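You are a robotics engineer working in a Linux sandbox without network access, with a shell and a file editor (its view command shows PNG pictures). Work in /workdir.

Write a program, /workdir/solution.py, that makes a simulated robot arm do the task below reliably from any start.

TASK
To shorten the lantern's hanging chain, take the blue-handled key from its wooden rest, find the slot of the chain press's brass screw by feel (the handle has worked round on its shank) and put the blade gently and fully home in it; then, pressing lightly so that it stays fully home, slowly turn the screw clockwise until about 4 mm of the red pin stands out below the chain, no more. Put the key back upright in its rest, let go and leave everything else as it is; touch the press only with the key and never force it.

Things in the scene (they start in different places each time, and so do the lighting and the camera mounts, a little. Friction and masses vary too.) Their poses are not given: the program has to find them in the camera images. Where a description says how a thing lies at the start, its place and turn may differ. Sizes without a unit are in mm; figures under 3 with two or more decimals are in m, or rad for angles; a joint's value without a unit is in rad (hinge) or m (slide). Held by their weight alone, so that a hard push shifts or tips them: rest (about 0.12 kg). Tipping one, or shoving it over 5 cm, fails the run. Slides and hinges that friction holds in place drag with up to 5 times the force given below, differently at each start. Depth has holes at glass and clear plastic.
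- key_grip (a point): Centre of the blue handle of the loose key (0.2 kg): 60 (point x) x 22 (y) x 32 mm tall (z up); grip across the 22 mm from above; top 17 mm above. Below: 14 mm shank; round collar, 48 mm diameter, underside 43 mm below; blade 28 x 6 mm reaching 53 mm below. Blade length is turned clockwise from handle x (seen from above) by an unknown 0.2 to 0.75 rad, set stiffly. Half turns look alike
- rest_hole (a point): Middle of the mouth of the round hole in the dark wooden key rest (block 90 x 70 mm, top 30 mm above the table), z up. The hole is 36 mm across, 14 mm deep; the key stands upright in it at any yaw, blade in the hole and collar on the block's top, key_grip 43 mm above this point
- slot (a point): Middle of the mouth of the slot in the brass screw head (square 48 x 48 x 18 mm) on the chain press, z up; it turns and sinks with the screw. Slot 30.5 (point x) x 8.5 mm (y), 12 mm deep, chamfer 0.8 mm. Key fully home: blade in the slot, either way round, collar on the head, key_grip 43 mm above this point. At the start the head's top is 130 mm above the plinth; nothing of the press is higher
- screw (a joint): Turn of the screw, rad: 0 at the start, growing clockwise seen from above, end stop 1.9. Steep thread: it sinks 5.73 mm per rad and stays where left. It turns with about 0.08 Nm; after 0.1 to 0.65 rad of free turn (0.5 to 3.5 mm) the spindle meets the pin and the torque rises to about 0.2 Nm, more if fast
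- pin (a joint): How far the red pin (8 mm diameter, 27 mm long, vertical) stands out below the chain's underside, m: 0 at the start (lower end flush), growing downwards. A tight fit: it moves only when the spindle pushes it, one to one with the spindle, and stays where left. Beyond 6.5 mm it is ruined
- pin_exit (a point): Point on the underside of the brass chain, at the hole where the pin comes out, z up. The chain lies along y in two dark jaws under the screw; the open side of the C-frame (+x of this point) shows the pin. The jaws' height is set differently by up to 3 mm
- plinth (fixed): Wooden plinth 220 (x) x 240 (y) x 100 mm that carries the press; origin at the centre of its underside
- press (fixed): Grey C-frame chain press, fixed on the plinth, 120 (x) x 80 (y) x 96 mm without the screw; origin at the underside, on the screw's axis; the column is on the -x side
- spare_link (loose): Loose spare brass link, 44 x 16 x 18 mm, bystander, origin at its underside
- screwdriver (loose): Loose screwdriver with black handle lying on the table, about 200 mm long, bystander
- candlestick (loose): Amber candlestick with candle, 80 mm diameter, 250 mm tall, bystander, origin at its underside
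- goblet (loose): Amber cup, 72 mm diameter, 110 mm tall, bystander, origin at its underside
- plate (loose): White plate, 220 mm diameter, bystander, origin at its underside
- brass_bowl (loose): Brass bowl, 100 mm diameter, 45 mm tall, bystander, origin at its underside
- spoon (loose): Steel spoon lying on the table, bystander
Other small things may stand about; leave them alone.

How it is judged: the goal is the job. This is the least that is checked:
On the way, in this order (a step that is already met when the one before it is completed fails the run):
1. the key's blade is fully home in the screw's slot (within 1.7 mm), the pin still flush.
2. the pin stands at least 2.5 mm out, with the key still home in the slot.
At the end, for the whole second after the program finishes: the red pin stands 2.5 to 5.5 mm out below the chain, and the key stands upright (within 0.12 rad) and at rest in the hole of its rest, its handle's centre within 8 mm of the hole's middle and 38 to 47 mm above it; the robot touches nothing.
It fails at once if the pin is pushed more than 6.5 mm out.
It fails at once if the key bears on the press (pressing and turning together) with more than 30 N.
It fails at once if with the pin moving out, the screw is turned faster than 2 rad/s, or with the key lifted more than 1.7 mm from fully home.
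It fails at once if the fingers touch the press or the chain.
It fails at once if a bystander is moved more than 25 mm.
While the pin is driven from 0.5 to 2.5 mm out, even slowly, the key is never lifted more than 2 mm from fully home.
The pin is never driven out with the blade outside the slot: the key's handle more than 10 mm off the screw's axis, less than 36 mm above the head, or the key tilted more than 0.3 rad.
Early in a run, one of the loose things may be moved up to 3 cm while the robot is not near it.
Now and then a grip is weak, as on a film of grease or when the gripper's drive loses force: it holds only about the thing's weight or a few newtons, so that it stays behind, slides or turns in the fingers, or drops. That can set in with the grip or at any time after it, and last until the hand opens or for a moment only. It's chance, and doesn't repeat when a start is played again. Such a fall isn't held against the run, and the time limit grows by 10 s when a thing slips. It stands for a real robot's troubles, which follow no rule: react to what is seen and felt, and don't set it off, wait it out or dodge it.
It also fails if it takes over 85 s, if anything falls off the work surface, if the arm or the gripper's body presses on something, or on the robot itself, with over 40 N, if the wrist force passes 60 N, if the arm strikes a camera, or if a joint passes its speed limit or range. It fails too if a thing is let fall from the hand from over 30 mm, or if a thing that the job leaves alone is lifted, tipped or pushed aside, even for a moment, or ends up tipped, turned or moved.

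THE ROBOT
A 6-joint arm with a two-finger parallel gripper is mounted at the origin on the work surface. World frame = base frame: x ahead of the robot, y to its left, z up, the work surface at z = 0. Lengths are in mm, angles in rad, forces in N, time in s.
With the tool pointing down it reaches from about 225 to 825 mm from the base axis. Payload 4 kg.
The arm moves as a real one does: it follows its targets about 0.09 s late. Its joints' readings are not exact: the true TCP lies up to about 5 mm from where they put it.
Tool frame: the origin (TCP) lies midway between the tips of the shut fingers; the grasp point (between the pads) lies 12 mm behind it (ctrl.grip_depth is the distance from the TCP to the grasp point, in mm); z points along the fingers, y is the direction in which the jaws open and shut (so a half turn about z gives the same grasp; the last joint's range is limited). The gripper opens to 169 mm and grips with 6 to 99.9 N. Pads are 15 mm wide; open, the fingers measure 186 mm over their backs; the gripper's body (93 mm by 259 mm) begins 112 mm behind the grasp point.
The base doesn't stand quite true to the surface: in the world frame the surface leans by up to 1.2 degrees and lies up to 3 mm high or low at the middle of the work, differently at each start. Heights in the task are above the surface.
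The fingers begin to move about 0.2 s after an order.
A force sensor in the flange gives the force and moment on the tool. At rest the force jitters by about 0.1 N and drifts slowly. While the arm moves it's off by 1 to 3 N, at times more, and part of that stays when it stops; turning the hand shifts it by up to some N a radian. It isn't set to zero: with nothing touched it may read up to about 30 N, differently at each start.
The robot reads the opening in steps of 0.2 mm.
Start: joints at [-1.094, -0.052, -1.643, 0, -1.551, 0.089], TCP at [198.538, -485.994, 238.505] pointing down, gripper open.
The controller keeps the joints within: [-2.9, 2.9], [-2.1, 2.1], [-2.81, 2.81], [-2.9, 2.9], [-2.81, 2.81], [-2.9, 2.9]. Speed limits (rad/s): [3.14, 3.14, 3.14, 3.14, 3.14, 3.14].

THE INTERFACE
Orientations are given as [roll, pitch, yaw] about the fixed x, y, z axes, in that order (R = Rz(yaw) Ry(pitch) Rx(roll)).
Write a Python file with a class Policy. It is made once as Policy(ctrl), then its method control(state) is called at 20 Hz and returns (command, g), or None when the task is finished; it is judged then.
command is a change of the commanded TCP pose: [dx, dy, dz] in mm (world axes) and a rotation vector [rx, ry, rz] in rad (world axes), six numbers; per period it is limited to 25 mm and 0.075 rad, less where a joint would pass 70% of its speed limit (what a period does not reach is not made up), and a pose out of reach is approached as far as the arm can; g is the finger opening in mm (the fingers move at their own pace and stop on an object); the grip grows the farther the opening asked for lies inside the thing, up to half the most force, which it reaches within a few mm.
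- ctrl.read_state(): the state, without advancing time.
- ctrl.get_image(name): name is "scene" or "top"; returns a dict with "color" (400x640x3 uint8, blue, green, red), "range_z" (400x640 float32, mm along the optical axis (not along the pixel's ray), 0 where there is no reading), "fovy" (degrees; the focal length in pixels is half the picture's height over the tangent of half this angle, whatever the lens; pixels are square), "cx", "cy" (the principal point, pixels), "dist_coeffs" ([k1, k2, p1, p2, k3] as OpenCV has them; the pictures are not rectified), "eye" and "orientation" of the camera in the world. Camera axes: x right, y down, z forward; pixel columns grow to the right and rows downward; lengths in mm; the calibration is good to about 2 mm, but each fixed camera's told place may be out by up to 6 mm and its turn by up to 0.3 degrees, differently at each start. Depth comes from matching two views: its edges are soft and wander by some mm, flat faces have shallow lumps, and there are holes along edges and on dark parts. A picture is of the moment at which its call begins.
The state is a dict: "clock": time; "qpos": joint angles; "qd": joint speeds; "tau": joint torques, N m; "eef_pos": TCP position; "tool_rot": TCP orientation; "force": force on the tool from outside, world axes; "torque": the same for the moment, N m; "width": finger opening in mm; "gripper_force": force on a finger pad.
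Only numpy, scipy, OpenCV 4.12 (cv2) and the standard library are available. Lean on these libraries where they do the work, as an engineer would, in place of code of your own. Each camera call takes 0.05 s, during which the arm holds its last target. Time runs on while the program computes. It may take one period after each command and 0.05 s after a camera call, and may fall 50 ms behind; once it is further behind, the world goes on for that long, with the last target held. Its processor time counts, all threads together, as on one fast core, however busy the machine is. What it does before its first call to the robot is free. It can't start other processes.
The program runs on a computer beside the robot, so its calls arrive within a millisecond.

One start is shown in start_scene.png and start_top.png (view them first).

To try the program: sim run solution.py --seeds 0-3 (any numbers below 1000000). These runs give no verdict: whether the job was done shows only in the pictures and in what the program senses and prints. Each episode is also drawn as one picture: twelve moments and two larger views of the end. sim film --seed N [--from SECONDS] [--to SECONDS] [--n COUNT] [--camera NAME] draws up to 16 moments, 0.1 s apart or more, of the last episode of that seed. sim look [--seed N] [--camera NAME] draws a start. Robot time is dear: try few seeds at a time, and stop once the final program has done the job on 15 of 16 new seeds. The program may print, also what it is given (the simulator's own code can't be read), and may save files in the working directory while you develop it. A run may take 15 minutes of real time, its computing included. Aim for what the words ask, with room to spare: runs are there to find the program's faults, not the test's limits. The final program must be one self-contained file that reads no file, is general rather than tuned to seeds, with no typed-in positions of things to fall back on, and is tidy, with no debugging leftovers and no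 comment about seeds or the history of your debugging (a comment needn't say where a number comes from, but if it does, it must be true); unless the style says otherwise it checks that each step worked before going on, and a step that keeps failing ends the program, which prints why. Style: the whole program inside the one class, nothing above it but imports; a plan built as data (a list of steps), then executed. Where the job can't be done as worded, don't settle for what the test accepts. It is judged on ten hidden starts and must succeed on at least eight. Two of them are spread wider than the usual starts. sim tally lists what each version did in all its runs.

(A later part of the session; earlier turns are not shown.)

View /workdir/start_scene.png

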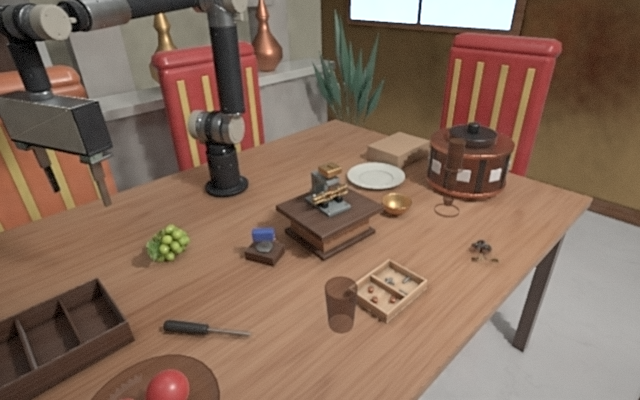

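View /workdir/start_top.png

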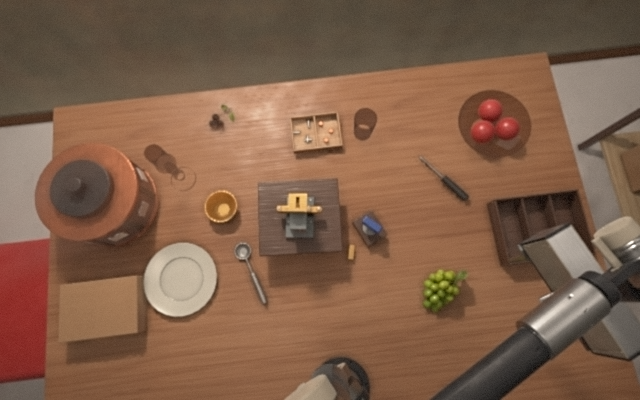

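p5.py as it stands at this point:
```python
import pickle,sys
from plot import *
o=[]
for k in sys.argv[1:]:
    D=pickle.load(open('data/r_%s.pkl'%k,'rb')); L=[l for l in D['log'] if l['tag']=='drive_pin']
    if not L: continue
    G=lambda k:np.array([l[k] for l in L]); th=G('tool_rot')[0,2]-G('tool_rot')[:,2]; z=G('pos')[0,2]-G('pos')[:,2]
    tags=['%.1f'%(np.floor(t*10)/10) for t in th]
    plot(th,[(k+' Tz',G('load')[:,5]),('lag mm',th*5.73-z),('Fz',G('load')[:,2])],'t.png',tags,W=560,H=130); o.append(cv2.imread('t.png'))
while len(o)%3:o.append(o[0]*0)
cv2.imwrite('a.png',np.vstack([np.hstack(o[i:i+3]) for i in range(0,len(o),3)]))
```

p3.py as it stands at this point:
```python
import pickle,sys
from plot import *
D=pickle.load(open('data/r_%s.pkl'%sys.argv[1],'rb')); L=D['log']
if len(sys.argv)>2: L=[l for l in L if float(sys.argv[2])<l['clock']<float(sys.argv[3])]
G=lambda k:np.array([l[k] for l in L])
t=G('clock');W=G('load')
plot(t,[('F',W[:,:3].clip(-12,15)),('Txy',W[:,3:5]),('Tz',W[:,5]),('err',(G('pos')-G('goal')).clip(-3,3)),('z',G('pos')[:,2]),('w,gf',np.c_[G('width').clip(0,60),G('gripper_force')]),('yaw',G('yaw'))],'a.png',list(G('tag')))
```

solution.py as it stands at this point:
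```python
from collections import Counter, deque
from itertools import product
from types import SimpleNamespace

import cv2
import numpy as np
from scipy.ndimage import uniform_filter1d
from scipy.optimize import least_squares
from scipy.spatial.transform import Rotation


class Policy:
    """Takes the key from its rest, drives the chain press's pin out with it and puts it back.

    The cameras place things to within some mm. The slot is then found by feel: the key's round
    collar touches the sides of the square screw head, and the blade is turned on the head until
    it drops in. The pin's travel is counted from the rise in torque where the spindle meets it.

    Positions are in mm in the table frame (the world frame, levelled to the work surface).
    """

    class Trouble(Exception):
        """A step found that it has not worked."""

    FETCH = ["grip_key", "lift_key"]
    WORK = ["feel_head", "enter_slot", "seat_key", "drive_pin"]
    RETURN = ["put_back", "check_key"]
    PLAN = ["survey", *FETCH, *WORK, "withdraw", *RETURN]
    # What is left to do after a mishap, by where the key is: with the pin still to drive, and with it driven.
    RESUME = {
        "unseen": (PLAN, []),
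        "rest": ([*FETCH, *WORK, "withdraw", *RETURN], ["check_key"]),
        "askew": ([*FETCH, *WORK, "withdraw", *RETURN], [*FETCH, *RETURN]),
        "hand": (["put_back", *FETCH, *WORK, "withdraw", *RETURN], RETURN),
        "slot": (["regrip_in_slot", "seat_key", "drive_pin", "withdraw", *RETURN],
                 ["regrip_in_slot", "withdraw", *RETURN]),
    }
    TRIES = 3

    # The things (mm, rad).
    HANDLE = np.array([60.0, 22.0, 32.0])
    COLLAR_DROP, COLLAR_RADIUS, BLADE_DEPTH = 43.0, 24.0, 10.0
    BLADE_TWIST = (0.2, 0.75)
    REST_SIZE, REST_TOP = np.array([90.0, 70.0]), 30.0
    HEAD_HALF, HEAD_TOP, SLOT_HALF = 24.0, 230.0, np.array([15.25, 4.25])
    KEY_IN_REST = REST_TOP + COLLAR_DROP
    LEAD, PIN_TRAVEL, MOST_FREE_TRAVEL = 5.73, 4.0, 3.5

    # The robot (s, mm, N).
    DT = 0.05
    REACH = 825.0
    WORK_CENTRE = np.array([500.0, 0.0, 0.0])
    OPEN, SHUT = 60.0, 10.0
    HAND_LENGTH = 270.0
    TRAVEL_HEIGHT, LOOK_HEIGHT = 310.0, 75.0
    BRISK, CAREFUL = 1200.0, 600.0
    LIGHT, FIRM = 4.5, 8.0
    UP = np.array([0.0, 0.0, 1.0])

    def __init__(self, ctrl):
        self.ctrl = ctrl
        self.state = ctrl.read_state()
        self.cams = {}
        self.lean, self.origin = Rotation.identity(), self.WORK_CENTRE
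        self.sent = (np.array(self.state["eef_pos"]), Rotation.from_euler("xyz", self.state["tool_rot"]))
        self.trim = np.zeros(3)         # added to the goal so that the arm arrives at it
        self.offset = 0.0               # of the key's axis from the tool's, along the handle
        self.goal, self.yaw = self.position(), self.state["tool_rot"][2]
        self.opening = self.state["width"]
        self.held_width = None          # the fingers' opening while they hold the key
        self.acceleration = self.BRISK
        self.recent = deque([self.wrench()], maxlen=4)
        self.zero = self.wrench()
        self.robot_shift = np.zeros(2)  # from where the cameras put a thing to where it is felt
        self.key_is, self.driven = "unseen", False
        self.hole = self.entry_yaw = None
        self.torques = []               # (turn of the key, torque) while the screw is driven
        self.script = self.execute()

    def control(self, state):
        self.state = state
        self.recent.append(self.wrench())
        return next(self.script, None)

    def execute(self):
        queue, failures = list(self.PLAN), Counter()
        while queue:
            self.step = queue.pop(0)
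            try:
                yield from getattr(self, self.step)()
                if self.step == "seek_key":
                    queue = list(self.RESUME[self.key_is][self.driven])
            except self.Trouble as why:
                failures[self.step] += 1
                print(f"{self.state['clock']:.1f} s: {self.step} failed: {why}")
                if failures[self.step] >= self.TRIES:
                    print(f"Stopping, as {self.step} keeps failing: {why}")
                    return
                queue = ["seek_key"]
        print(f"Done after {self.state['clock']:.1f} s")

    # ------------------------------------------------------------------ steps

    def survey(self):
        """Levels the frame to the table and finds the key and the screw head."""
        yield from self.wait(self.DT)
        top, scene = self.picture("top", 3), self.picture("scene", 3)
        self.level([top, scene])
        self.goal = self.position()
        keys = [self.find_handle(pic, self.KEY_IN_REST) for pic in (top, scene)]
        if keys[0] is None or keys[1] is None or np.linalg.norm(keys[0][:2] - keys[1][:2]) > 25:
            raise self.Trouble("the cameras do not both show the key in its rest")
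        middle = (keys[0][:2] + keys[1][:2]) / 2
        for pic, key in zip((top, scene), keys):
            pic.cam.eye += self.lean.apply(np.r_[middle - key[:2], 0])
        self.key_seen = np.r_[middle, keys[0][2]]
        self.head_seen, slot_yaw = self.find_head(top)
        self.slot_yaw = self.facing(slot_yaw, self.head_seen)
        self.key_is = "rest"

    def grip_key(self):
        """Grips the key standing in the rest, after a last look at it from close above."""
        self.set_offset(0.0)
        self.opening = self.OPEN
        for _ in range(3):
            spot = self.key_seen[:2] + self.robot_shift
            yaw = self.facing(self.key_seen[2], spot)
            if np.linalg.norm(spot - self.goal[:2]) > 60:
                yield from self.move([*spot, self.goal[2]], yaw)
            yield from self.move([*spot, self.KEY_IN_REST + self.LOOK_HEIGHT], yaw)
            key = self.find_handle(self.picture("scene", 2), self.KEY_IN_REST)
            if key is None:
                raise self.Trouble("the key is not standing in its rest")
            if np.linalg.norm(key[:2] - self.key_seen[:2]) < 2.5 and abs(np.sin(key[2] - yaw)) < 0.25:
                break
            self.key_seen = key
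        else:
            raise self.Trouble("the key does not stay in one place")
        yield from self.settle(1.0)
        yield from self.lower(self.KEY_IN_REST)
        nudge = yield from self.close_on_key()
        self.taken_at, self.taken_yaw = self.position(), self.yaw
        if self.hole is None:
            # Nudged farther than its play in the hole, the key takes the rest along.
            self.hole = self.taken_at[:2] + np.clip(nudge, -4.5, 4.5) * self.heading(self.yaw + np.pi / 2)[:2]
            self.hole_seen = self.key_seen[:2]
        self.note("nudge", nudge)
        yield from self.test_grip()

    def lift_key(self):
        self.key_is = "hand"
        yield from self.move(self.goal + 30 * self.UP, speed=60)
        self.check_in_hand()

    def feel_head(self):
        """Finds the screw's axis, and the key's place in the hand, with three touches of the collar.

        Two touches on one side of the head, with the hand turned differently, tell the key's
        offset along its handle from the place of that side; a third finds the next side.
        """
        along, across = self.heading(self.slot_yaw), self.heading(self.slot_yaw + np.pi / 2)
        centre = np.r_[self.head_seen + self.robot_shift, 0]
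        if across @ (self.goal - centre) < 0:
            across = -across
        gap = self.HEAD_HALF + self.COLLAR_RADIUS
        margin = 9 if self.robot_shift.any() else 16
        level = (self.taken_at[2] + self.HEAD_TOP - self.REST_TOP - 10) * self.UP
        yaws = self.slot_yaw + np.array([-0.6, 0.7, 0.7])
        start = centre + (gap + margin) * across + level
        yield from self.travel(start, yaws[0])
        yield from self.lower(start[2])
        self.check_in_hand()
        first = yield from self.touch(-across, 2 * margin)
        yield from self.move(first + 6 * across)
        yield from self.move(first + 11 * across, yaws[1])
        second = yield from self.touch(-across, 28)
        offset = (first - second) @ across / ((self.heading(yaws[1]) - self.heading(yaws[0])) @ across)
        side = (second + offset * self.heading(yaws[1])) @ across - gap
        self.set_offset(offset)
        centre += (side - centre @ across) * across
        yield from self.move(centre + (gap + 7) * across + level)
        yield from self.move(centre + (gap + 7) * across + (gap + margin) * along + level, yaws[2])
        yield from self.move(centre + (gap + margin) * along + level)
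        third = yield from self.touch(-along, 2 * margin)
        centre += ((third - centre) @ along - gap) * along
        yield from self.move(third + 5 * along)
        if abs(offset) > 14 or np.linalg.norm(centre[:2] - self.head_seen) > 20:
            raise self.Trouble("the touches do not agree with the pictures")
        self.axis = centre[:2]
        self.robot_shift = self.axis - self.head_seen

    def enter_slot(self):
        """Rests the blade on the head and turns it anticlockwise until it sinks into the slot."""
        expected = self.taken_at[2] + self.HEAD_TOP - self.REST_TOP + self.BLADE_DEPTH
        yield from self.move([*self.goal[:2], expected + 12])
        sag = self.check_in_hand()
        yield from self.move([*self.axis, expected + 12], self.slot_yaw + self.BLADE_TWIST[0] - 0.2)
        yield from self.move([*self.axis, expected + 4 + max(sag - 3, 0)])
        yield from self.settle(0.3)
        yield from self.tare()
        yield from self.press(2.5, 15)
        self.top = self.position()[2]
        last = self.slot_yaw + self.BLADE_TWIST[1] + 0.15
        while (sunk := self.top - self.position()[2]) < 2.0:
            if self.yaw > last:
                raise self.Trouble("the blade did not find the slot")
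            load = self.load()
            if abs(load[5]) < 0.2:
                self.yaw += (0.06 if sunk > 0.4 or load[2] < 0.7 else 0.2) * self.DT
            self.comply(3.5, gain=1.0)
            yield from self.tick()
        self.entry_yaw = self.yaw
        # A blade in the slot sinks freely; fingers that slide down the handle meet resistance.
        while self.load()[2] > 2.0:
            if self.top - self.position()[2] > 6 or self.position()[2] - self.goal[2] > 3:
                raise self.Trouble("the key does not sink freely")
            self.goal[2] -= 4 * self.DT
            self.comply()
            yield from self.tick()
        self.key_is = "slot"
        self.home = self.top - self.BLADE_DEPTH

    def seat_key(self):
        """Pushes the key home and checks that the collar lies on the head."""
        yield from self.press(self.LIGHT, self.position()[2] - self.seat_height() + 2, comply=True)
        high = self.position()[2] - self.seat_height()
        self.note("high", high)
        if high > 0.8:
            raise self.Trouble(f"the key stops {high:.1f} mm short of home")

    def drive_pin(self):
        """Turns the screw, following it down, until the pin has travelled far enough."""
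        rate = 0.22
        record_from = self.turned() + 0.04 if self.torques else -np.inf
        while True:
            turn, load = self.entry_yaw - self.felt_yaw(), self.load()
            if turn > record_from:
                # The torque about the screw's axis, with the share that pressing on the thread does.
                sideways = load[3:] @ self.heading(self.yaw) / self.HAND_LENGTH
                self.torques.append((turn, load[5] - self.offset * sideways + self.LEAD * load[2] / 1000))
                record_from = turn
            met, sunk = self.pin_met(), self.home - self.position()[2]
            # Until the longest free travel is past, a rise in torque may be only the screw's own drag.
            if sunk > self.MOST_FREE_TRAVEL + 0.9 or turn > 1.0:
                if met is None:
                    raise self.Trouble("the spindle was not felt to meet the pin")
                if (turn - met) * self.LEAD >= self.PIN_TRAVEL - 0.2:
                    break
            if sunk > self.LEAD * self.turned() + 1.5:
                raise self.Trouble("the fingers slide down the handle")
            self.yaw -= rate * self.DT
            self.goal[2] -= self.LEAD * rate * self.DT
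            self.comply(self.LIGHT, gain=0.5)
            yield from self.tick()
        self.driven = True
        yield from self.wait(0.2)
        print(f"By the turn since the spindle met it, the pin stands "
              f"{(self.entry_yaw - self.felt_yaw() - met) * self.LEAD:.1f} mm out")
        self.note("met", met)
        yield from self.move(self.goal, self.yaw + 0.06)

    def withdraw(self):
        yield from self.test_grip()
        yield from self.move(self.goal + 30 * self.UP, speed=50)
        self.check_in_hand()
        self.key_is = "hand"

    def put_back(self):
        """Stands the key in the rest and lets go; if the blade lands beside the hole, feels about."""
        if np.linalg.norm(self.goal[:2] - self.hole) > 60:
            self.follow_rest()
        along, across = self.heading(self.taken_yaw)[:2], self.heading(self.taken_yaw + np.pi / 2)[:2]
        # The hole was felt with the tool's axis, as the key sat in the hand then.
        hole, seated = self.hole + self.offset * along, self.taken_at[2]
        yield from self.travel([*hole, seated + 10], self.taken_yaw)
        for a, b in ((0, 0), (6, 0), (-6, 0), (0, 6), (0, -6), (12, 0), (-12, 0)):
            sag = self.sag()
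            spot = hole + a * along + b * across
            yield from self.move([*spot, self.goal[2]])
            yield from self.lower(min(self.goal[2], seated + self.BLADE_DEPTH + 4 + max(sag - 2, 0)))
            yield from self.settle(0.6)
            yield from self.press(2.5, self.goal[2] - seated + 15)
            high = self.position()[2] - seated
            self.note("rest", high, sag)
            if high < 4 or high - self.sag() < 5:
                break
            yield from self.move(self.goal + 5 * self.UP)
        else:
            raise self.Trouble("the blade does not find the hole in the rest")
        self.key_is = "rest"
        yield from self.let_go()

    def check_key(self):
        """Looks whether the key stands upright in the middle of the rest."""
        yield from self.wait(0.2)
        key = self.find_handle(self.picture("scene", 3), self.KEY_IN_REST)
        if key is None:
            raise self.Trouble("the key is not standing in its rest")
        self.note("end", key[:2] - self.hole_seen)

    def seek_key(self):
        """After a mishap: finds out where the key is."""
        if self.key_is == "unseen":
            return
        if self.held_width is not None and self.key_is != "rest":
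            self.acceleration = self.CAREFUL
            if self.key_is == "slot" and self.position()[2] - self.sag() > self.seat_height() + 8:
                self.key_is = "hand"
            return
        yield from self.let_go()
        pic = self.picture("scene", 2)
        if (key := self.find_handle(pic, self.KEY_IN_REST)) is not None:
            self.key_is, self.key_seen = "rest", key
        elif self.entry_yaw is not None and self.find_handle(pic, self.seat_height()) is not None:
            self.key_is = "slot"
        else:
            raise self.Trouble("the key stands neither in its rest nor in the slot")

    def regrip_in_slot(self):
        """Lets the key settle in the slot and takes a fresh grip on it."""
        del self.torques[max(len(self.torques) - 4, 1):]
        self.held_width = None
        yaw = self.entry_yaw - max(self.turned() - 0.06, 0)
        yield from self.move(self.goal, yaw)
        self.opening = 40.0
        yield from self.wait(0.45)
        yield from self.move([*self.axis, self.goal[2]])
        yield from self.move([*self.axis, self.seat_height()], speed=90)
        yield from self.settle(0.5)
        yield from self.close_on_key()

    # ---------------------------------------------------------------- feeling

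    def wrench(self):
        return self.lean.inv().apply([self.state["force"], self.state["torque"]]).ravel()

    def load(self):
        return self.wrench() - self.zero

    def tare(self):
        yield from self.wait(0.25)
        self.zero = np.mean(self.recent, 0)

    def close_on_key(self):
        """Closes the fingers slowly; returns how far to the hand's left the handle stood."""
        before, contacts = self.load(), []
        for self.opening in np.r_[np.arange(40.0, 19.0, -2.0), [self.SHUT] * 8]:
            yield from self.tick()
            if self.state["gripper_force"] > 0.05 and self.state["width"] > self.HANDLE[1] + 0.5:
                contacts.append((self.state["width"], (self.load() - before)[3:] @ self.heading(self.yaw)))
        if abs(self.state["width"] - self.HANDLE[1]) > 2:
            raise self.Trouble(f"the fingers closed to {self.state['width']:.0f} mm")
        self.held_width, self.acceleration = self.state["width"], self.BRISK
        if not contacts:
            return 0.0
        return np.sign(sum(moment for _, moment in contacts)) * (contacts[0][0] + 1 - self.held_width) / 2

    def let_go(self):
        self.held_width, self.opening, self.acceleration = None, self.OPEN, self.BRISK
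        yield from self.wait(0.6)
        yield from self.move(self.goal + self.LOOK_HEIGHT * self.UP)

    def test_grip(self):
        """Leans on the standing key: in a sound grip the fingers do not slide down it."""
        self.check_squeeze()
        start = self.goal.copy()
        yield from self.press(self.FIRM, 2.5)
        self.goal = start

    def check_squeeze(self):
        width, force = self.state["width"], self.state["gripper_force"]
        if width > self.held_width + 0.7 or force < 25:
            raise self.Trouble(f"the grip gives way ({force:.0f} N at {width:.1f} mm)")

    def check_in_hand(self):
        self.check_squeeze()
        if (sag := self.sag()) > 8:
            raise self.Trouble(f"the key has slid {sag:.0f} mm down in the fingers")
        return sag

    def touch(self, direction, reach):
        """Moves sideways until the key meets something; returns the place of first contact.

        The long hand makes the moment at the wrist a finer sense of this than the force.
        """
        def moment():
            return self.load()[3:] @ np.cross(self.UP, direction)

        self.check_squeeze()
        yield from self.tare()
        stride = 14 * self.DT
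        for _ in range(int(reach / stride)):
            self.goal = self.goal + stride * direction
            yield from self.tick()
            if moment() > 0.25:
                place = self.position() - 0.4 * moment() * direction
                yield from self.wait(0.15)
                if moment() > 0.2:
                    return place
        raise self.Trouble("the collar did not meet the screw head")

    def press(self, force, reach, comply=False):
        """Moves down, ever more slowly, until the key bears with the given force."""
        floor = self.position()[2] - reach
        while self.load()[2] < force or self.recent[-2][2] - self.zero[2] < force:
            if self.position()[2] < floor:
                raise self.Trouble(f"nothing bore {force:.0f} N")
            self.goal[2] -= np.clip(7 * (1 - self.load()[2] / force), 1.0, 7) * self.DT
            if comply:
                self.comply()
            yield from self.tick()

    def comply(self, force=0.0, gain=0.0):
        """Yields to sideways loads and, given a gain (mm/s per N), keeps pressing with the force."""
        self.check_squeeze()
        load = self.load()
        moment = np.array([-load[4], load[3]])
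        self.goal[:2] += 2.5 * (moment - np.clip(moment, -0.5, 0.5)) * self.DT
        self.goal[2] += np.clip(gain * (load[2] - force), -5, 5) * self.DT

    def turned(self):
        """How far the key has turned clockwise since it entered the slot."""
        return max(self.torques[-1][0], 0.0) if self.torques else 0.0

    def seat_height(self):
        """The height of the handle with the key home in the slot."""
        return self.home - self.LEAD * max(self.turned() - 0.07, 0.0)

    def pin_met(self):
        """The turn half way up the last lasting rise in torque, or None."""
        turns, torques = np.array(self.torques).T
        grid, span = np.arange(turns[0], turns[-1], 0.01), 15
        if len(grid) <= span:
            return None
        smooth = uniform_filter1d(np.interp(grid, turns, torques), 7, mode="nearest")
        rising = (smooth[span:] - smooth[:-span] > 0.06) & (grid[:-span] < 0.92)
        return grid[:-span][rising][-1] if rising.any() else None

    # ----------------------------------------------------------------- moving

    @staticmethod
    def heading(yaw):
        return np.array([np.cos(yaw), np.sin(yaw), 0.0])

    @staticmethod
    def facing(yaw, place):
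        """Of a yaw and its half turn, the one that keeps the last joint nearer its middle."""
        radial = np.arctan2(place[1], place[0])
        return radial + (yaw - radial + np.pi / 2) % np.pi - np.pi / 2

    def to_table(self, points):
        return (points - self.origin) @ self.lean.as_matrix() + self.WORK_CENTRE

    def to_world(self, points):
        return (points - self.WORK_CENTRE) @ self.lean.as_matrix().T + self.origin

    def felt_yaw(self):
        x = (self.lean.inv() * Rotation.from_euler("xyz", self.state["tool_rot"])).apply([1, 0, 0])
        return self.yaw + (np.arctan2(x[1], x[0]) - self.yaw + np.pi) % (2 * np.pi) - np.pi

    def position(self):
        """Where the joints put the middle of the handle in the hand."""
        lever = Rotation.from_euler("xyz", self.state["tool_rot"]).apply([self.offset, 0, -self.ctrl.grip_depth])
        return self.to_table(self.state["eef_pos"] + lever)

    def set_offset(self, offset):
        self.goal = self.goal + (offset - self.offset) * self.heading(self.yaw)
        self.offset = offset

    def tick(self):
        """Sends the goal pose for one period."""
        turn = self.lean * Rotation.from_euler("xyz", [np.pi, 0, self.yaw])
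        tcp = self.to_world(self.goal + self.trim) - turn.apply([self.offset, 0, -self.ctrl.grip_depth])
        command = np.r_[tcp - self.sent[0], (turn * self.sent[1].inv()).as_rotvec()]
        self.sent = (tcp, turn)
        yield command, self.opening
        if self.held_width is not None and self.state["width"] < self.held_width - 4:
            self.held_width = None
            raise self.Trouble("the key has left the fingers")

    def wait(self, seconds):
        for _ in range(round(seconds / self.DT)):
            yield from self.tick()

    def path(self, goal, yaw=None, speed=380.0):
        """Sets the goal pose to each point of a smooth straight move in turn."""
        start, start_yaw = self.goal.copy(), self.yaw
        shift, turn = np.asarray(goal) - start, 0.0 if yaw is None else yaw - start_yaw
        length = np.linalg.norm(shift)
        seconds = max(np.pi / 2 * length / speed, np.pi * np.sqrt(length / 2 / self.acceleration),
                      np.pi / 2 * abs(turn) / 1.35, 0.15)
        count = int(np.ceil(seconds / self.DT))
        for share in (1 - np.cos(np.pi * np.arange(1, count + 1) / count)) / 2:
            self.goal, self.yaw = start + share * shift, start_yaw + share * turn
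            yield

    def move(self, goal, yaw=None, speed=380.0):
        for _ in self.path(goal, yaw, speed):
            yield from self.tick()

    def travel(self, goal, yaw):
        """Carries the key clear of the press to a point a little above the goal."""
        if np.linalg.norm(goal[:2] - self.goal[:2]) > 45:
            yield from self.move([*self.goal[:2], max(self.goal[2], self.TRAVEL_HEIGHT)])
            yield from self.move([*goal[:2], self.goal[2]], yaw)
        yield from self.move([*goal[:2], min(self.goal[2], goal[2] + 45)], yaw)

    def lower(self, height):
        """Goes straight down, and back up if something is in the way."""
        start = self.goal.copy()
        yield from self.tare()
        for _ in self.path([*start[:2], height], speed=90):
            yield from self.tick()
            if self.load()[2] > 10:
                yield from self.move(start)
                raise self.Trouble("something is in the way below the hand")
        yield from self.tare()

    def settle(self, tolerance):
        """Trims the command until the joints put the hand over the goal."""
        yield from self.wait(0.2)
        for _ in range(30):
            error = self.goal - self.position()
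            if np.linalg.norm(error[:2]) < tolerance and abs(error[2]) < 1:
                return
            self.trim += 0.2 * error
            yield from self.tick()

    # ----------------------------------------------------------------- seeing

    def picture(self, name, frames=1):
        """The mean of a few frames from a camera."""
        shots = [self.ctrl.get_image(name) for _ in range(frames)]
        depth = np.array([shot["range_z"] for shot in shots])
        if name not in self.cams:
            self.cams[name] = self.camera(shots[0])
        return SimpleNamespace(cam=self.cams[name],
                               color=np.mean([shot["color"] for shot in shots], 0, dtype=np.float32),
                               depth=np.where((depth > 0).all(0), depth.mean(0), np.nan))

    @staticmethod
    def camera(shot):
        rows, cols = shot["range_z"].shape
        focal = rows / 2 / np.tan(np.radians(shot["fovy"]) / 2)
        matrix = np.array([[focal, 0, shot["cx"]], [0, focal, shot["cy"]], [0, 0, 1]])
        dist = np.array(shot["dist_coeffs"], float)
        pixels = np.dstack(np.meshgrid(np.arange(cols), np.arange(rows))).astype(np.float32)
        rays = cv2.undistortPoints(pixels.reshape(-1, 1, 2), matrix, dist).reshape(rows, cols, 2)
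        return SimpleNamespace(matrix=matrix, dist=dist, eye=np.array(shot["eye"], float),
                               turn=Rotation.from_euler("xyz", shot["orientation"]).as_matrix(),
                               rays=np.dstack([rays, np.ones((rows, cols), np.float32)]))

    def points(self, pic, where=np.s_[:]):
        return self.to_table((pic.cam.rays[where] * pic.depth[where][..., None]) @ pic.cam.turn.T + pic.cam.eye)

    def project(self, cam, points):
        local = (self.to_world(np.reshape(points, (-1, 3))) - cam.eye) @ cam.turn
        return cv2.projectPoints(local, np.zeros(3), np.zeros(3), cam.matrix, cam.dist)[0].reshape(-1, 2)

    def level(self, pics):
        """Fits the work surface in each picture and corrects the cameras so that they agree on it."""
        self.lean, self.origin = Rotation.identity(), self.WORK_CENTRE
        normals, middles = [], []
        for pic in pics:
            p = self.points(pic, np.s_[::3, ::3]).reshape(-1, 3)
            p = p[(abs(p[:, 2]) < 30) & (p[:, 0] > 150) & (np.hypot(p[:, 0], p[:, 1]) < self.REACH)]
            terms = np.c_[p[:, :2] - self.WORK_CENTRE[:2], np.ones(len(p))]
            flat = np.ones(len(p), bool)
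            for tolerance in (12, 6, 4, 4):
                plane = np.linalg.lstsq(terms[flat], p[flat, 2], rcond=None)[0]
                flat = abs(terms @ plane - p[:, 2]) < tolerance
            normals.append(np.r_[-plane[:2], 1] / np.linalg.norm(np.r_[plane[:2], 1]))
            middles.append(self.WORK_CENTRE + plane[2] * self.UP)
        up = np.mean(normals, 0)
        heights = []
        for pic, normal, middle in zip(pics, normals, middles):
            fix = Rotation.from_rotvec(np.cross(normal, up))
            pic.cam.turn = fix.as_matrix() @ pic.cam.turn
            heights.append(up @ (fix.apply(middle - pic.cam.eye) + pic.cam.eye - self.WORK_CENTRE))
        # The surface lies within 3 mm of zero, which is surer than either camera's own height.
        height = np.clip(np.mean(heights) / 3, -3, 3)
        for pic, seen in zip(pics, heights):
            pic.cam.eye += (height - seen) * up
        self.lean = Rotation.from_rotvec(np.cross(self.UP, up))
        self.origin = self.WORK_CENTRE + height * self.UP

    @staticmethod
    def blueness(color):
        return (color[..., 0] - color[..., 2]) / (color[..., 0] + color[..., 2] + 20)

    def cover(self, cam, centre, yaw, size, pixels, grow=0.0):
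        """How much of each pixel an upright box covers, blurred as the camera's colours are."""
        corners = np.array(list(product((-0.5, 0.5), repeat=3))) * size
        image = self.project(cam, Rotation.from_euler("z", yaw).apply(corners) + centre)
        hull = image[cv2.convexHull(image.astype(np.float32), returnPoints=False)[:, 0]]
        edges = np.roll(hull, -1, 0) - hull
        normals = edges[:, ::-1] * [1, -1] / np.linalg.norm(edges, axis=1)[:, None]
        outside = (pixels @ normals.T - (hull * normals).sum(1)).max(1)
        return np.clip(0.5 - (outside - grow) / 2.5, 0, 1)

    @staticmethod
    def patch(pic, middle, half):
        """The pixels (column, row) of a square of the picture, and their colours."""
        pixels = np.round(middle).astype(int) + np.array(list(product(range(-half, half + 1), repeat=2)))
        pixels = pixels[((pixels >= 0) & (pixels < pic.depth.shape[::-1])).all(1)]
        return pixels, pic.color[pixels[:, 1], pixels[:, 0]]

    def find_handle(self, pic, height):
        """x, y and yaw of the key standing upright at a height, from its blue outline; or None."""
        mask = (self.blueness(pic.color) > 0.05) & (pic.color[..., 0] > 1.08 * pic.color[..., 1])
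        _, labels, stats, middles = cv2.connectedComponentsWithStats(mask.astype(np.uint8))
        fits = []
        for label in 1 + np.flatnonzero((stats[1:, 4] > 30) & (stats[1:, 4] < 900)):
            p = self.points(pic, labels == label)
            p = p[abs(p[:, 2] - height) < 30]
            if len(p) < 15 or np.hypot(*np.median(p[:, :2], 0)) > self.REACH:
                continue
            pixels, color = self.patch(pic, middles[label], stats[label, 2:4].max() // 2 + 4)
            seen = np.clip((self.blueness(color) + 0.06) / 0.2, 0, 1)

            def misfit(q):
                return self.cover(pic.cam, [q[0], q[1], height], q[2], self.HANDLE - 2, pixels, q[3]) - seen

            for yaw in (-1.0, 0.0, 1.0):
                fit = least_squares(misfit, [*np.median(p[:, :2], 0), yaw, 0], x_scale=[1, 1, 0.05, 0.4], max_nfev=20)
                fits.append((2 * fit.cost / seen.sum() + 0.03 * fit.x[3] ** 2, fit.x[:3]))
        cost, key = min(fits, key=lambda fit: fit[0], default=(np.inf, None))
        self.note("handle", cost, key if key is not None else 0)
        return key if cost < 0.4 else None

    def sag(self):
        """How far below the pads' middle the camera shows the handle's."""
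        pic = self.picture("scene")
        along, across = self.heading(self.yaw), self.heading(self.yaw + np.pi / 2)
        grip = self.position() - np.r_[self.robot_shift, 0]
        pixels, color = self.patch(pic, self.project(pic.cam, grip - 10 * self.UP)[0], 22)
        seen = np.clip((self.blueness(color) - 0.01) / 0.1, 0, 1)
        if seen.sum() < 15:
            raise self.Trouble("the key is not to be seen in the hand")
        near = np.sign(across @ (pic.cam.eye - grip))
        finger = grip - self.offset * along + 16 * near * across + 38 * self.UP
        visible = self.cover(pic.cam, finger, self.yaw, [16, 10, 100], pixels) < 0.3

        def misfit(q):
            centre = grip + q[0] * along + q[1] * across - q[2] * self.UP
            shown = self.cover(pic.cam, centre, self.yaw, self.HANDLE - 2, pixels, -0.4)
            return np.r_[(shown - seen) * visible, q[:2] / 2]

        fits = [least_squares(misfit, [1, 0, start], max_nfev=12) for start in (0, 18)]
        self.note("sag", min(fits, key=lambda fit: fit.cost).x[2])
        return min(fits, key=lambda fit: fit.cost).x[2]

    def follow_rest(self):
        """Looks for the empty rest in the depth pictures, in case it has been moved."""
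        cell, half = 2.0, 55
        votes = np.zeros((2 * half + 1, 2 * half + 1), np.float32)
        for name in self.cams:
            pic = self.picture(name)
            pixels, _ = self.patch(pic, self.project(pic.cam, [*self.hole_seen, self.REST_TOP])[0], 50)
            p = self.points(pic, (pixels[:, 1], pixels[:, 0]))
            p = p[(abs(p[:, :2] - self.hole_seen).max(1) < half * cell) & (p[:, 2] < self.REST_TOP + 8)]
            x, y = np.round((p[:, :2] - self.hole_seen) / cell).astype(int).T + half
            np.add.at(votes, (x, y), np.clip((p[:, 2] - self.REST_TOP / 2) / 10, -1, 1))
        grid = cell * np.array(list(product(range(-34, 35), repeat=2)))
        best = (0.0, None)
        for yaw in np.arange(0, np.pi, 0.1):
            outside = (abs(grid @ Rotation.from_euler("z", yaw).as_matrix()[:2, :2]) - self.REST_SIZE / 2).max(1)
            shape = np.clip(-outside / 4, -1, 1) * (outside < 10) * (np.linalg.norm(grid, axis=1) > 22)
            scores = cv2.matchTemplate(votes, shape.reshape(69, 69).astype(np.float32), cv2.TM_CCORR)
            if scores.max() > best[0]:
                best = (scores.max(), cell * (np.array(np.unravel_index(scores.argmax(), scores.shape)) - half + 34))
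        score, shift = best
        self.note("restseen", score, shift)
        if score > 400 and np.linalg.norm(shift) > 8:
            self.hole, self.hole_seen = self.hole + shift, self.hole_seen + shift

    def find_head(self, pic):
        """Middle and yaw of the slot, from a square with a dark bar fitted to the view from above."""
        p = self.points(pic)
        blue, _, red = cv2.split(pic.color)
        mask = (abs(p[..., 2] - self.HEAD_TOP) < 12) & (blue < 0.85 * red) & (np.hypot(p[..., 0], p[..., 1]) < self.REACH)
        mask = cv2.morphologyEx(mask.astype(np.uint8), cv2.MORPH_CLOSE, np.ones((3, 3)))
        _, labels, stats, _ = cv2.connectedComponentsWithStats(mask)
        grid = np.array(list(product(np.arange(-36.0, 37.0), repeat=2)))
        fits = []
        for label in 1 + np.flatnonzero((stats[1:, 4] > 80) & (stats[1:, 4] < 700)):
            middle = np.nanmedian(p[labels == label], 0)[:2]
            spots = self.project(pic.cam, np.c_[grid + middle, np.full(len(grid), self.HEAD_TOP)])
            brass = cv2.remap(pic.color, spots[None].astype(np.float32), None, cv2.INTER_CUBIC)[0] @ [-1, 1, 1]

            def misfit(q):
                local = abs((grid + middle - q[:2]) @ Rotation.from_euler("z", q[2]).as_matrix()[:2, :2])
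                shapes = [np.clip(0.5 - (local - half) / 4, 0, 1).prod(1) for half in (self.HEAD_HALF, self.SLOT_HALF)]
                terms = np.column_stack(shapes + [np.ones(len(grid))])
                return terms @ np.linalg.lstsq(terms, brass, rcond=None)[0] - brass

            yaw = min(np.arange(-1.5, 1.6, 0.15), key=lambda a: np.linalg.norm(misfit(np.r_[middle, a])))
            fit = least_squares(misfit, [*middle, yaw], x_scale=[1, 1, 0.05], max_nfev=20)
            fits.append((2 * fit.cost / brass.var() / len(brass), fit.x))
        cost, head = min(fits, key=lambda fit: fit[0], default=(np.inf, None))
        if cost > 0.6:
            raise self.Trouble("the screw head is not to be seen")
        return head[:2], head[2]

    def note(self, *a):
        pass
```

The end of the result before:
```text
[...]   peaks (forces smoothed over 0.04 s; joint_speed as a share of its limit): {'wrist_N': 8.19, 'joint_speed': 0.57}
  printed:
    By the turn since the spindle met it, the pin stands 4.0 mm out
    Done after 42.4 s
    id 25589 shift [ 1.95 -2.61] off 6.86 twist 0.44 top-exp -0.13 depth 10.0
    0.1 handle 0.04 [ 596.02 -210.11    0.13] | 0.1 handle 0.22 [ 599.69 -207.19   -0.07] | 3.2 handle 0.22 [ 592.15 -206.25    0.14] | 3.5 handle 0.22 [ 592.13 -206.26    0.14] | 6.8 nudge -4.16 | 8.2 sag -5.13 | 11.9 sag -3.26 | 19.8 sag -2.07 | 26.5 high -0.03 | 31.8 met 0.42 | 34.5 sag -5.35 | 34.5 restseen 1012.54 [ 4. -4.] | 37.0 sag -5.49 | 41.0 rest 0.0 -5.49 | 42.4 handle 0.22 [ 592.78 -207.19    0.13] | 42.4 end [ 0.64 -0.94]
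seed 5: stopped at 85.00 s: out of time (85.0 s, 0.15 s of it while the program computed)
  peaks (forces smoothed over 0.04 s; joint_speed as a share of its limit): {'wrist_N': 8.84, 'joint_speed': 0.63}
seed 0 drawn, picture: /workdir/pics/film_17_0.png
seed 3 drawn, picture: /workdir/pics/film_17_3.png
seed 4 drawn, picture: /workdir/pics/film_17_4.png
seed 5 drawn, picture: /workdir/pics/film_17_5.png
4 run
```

```bash
cd /workdir; python3 p3.py 25041; cp a.png b.png; python3 p5.py 25700 23793 25589
```

View /workdir/b.png

View /workdir/a.png

View /workdir/pics/film_17_5.png

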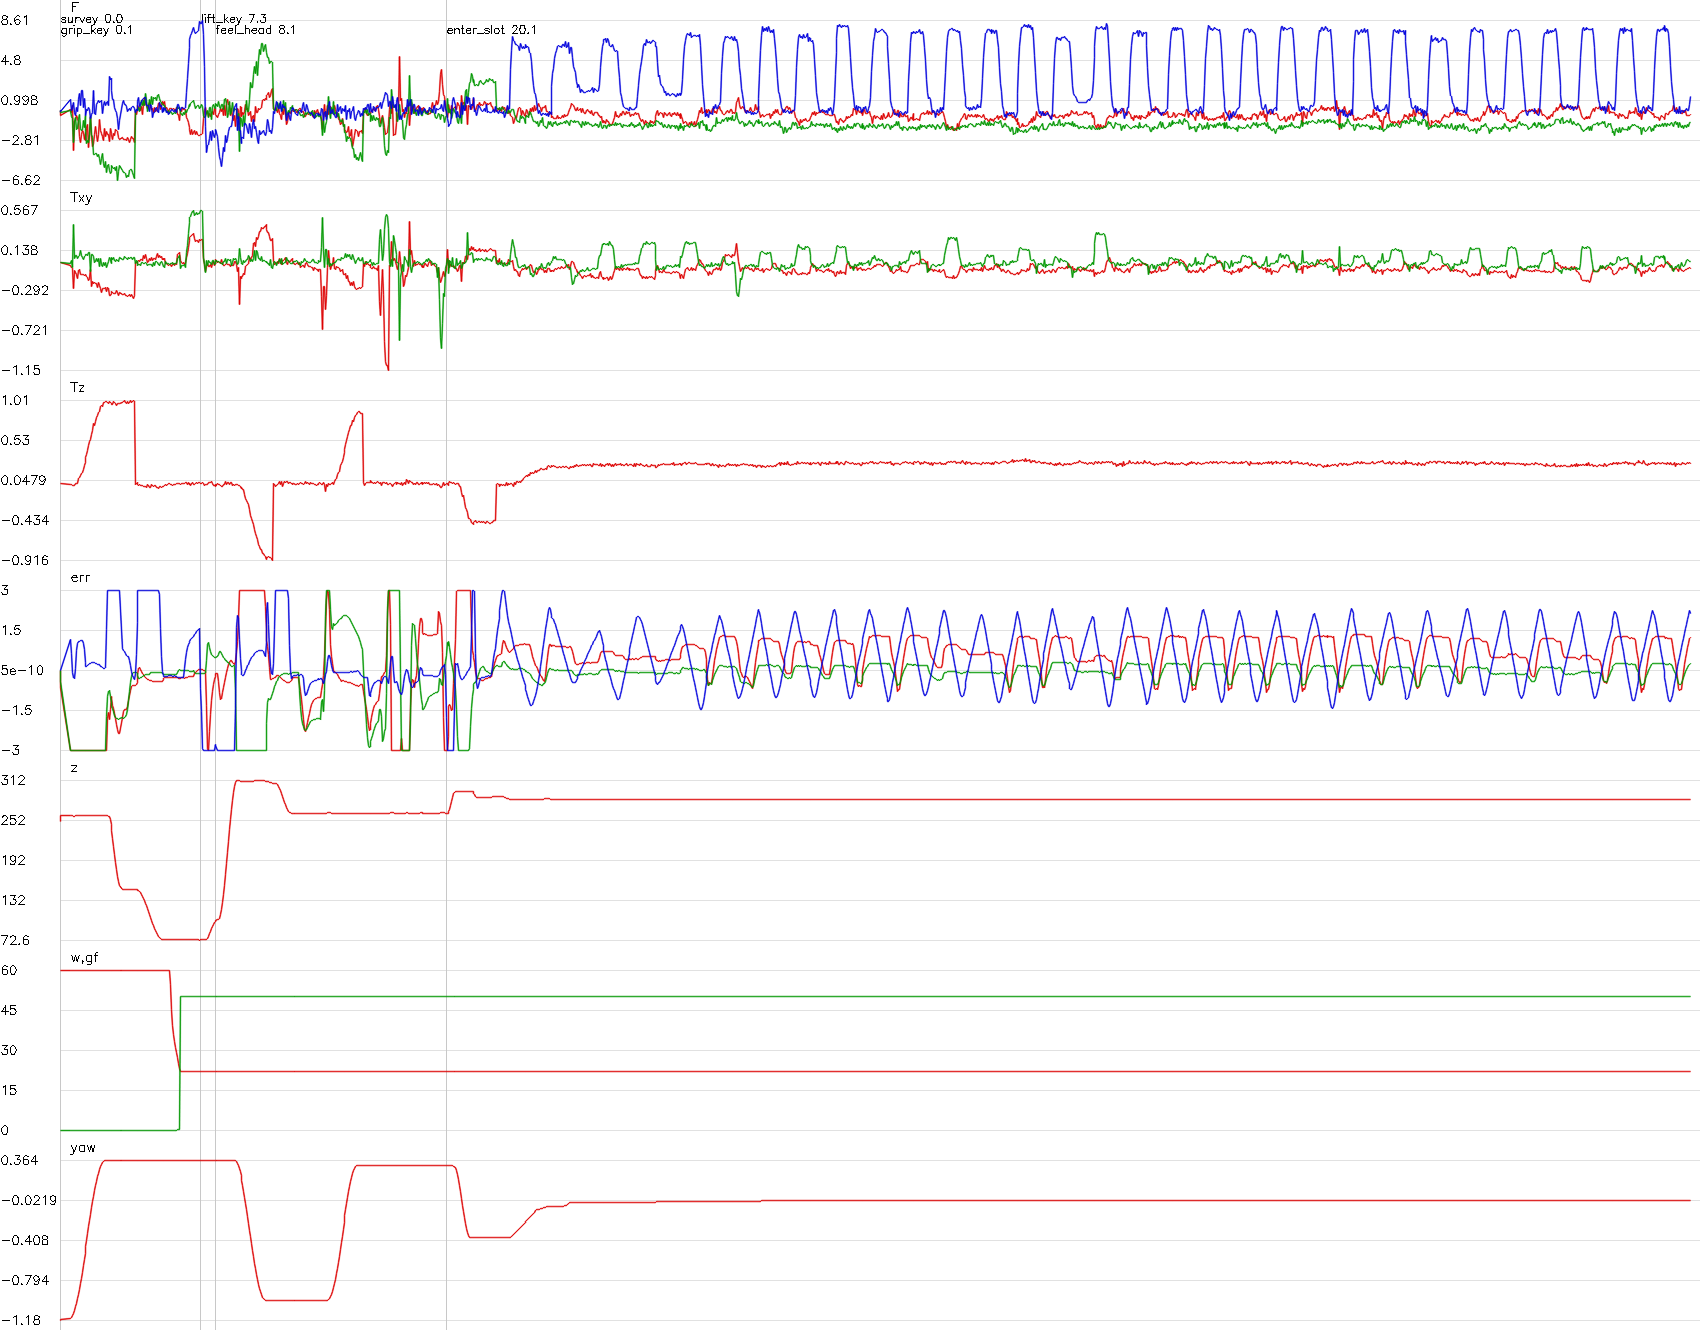

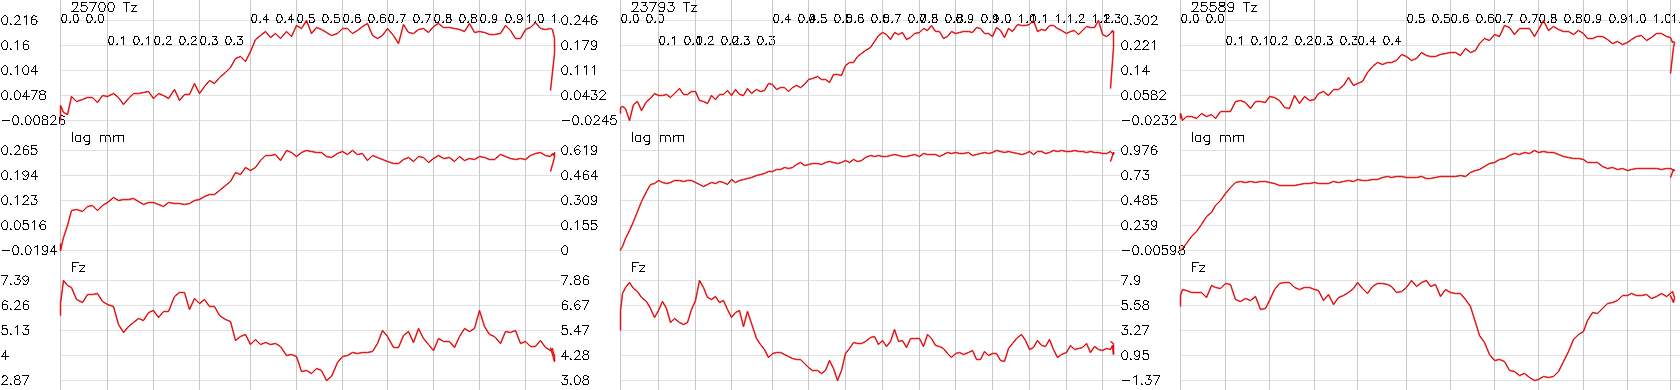

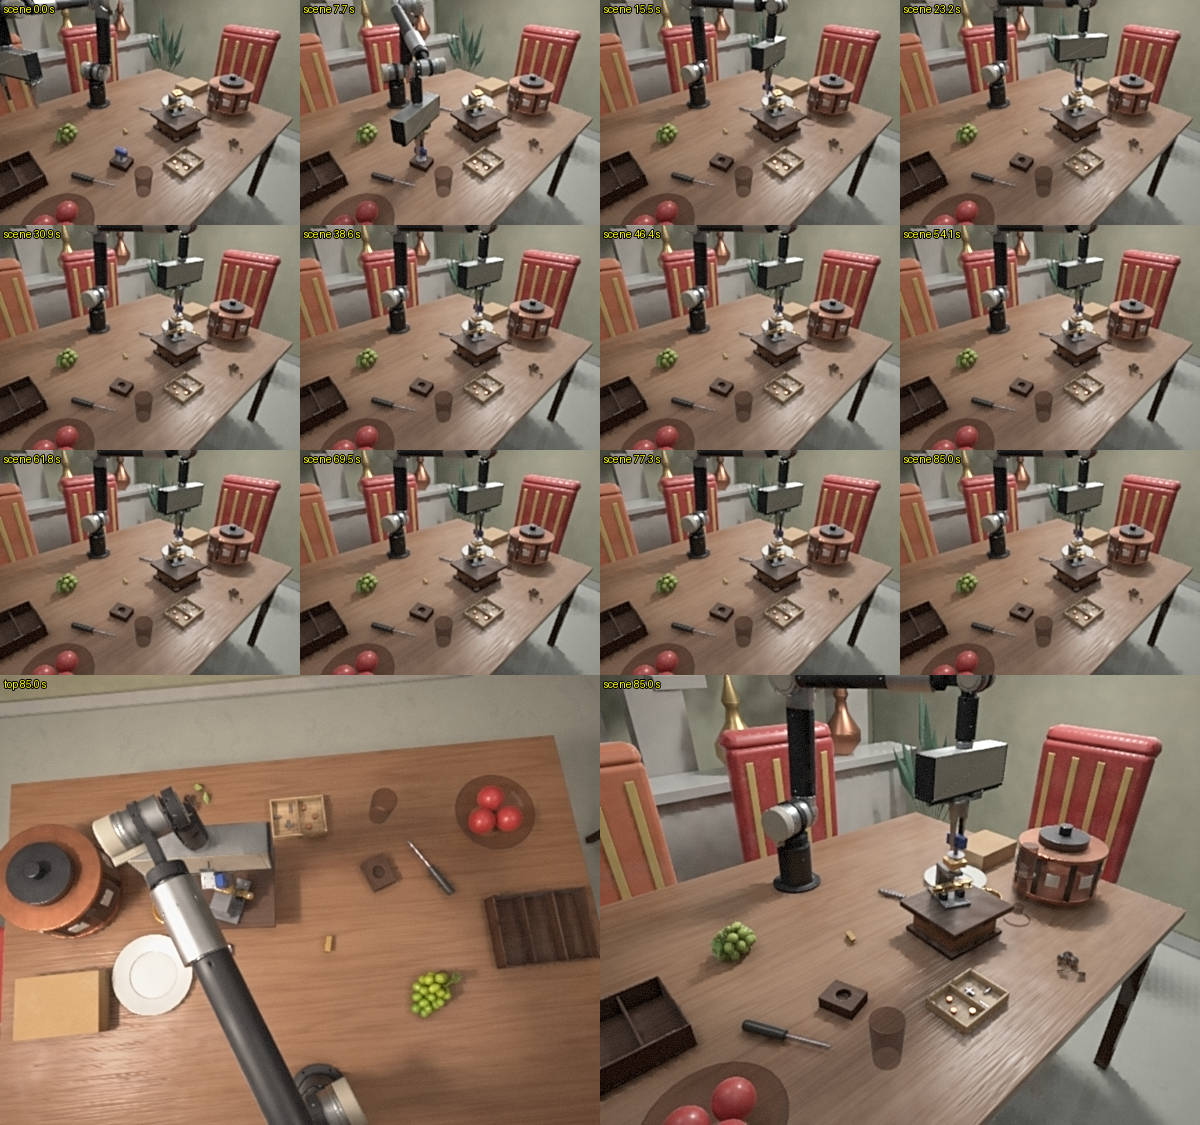

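```bash
cd /workdir; cat > p7.py <<'E'
import pickle,sys,numpy as np,cv2
from scipy.spatial.transform import Rotation
o=[]
for k in sys.argv[1:]:
    D=pickle.load(open('data/r_%s.pkl'%k,'rb')); L=[l for l in D['log'] if l['tag'] in('grip_key','feel_head','put_back') or (l['tag']=='enter_slot' and l['pos'][2]>286)]
    G=lambda k:np.array([l[k] for l in L]); tags=G('tag')
    row=[]
    for name,x,y in(('Tz/yaw',G('tool_rot')[:,2],G('torque')[:,2]),('Tz/-q6',-G('qpos')[:,5],G('torque')[:,2]),('Tx/yaw',G('tool_rot')[:,2],G('torque')[:,0]),('Fz/yaw',G('tool_rot')[:,2],G('force')[:,2])):
        im=np.full((230,420,3),255,np.uint8); lo,hi=np.percentile(y,[3,97]); m=(hi-lo)*.15; lo-=m; hi+=m
        for a,b,t in zip(x,y,tags): cv2.circle(im,(int(210+a*140),int(220-(b-lo)/(hi-lo)*210)),1,{'grip_key':(0,0,255),'feel_head':(0,0,0),'put_back':(255,0,0)}.get(t,(0,160,0)),-1)
        cv2.putText(im,'%s %s %.2f..%.2f'%(k,name,lo,hi),(5,12),0,.45,(0,0,0)); row.append(im)
    o.append(np.hstack(row))
cv2.imwrite('a.png',np.vstack(o))
E
python3 p7.py 25041 25700 23793 25589 25952 24488
```

View /workdir/a.png

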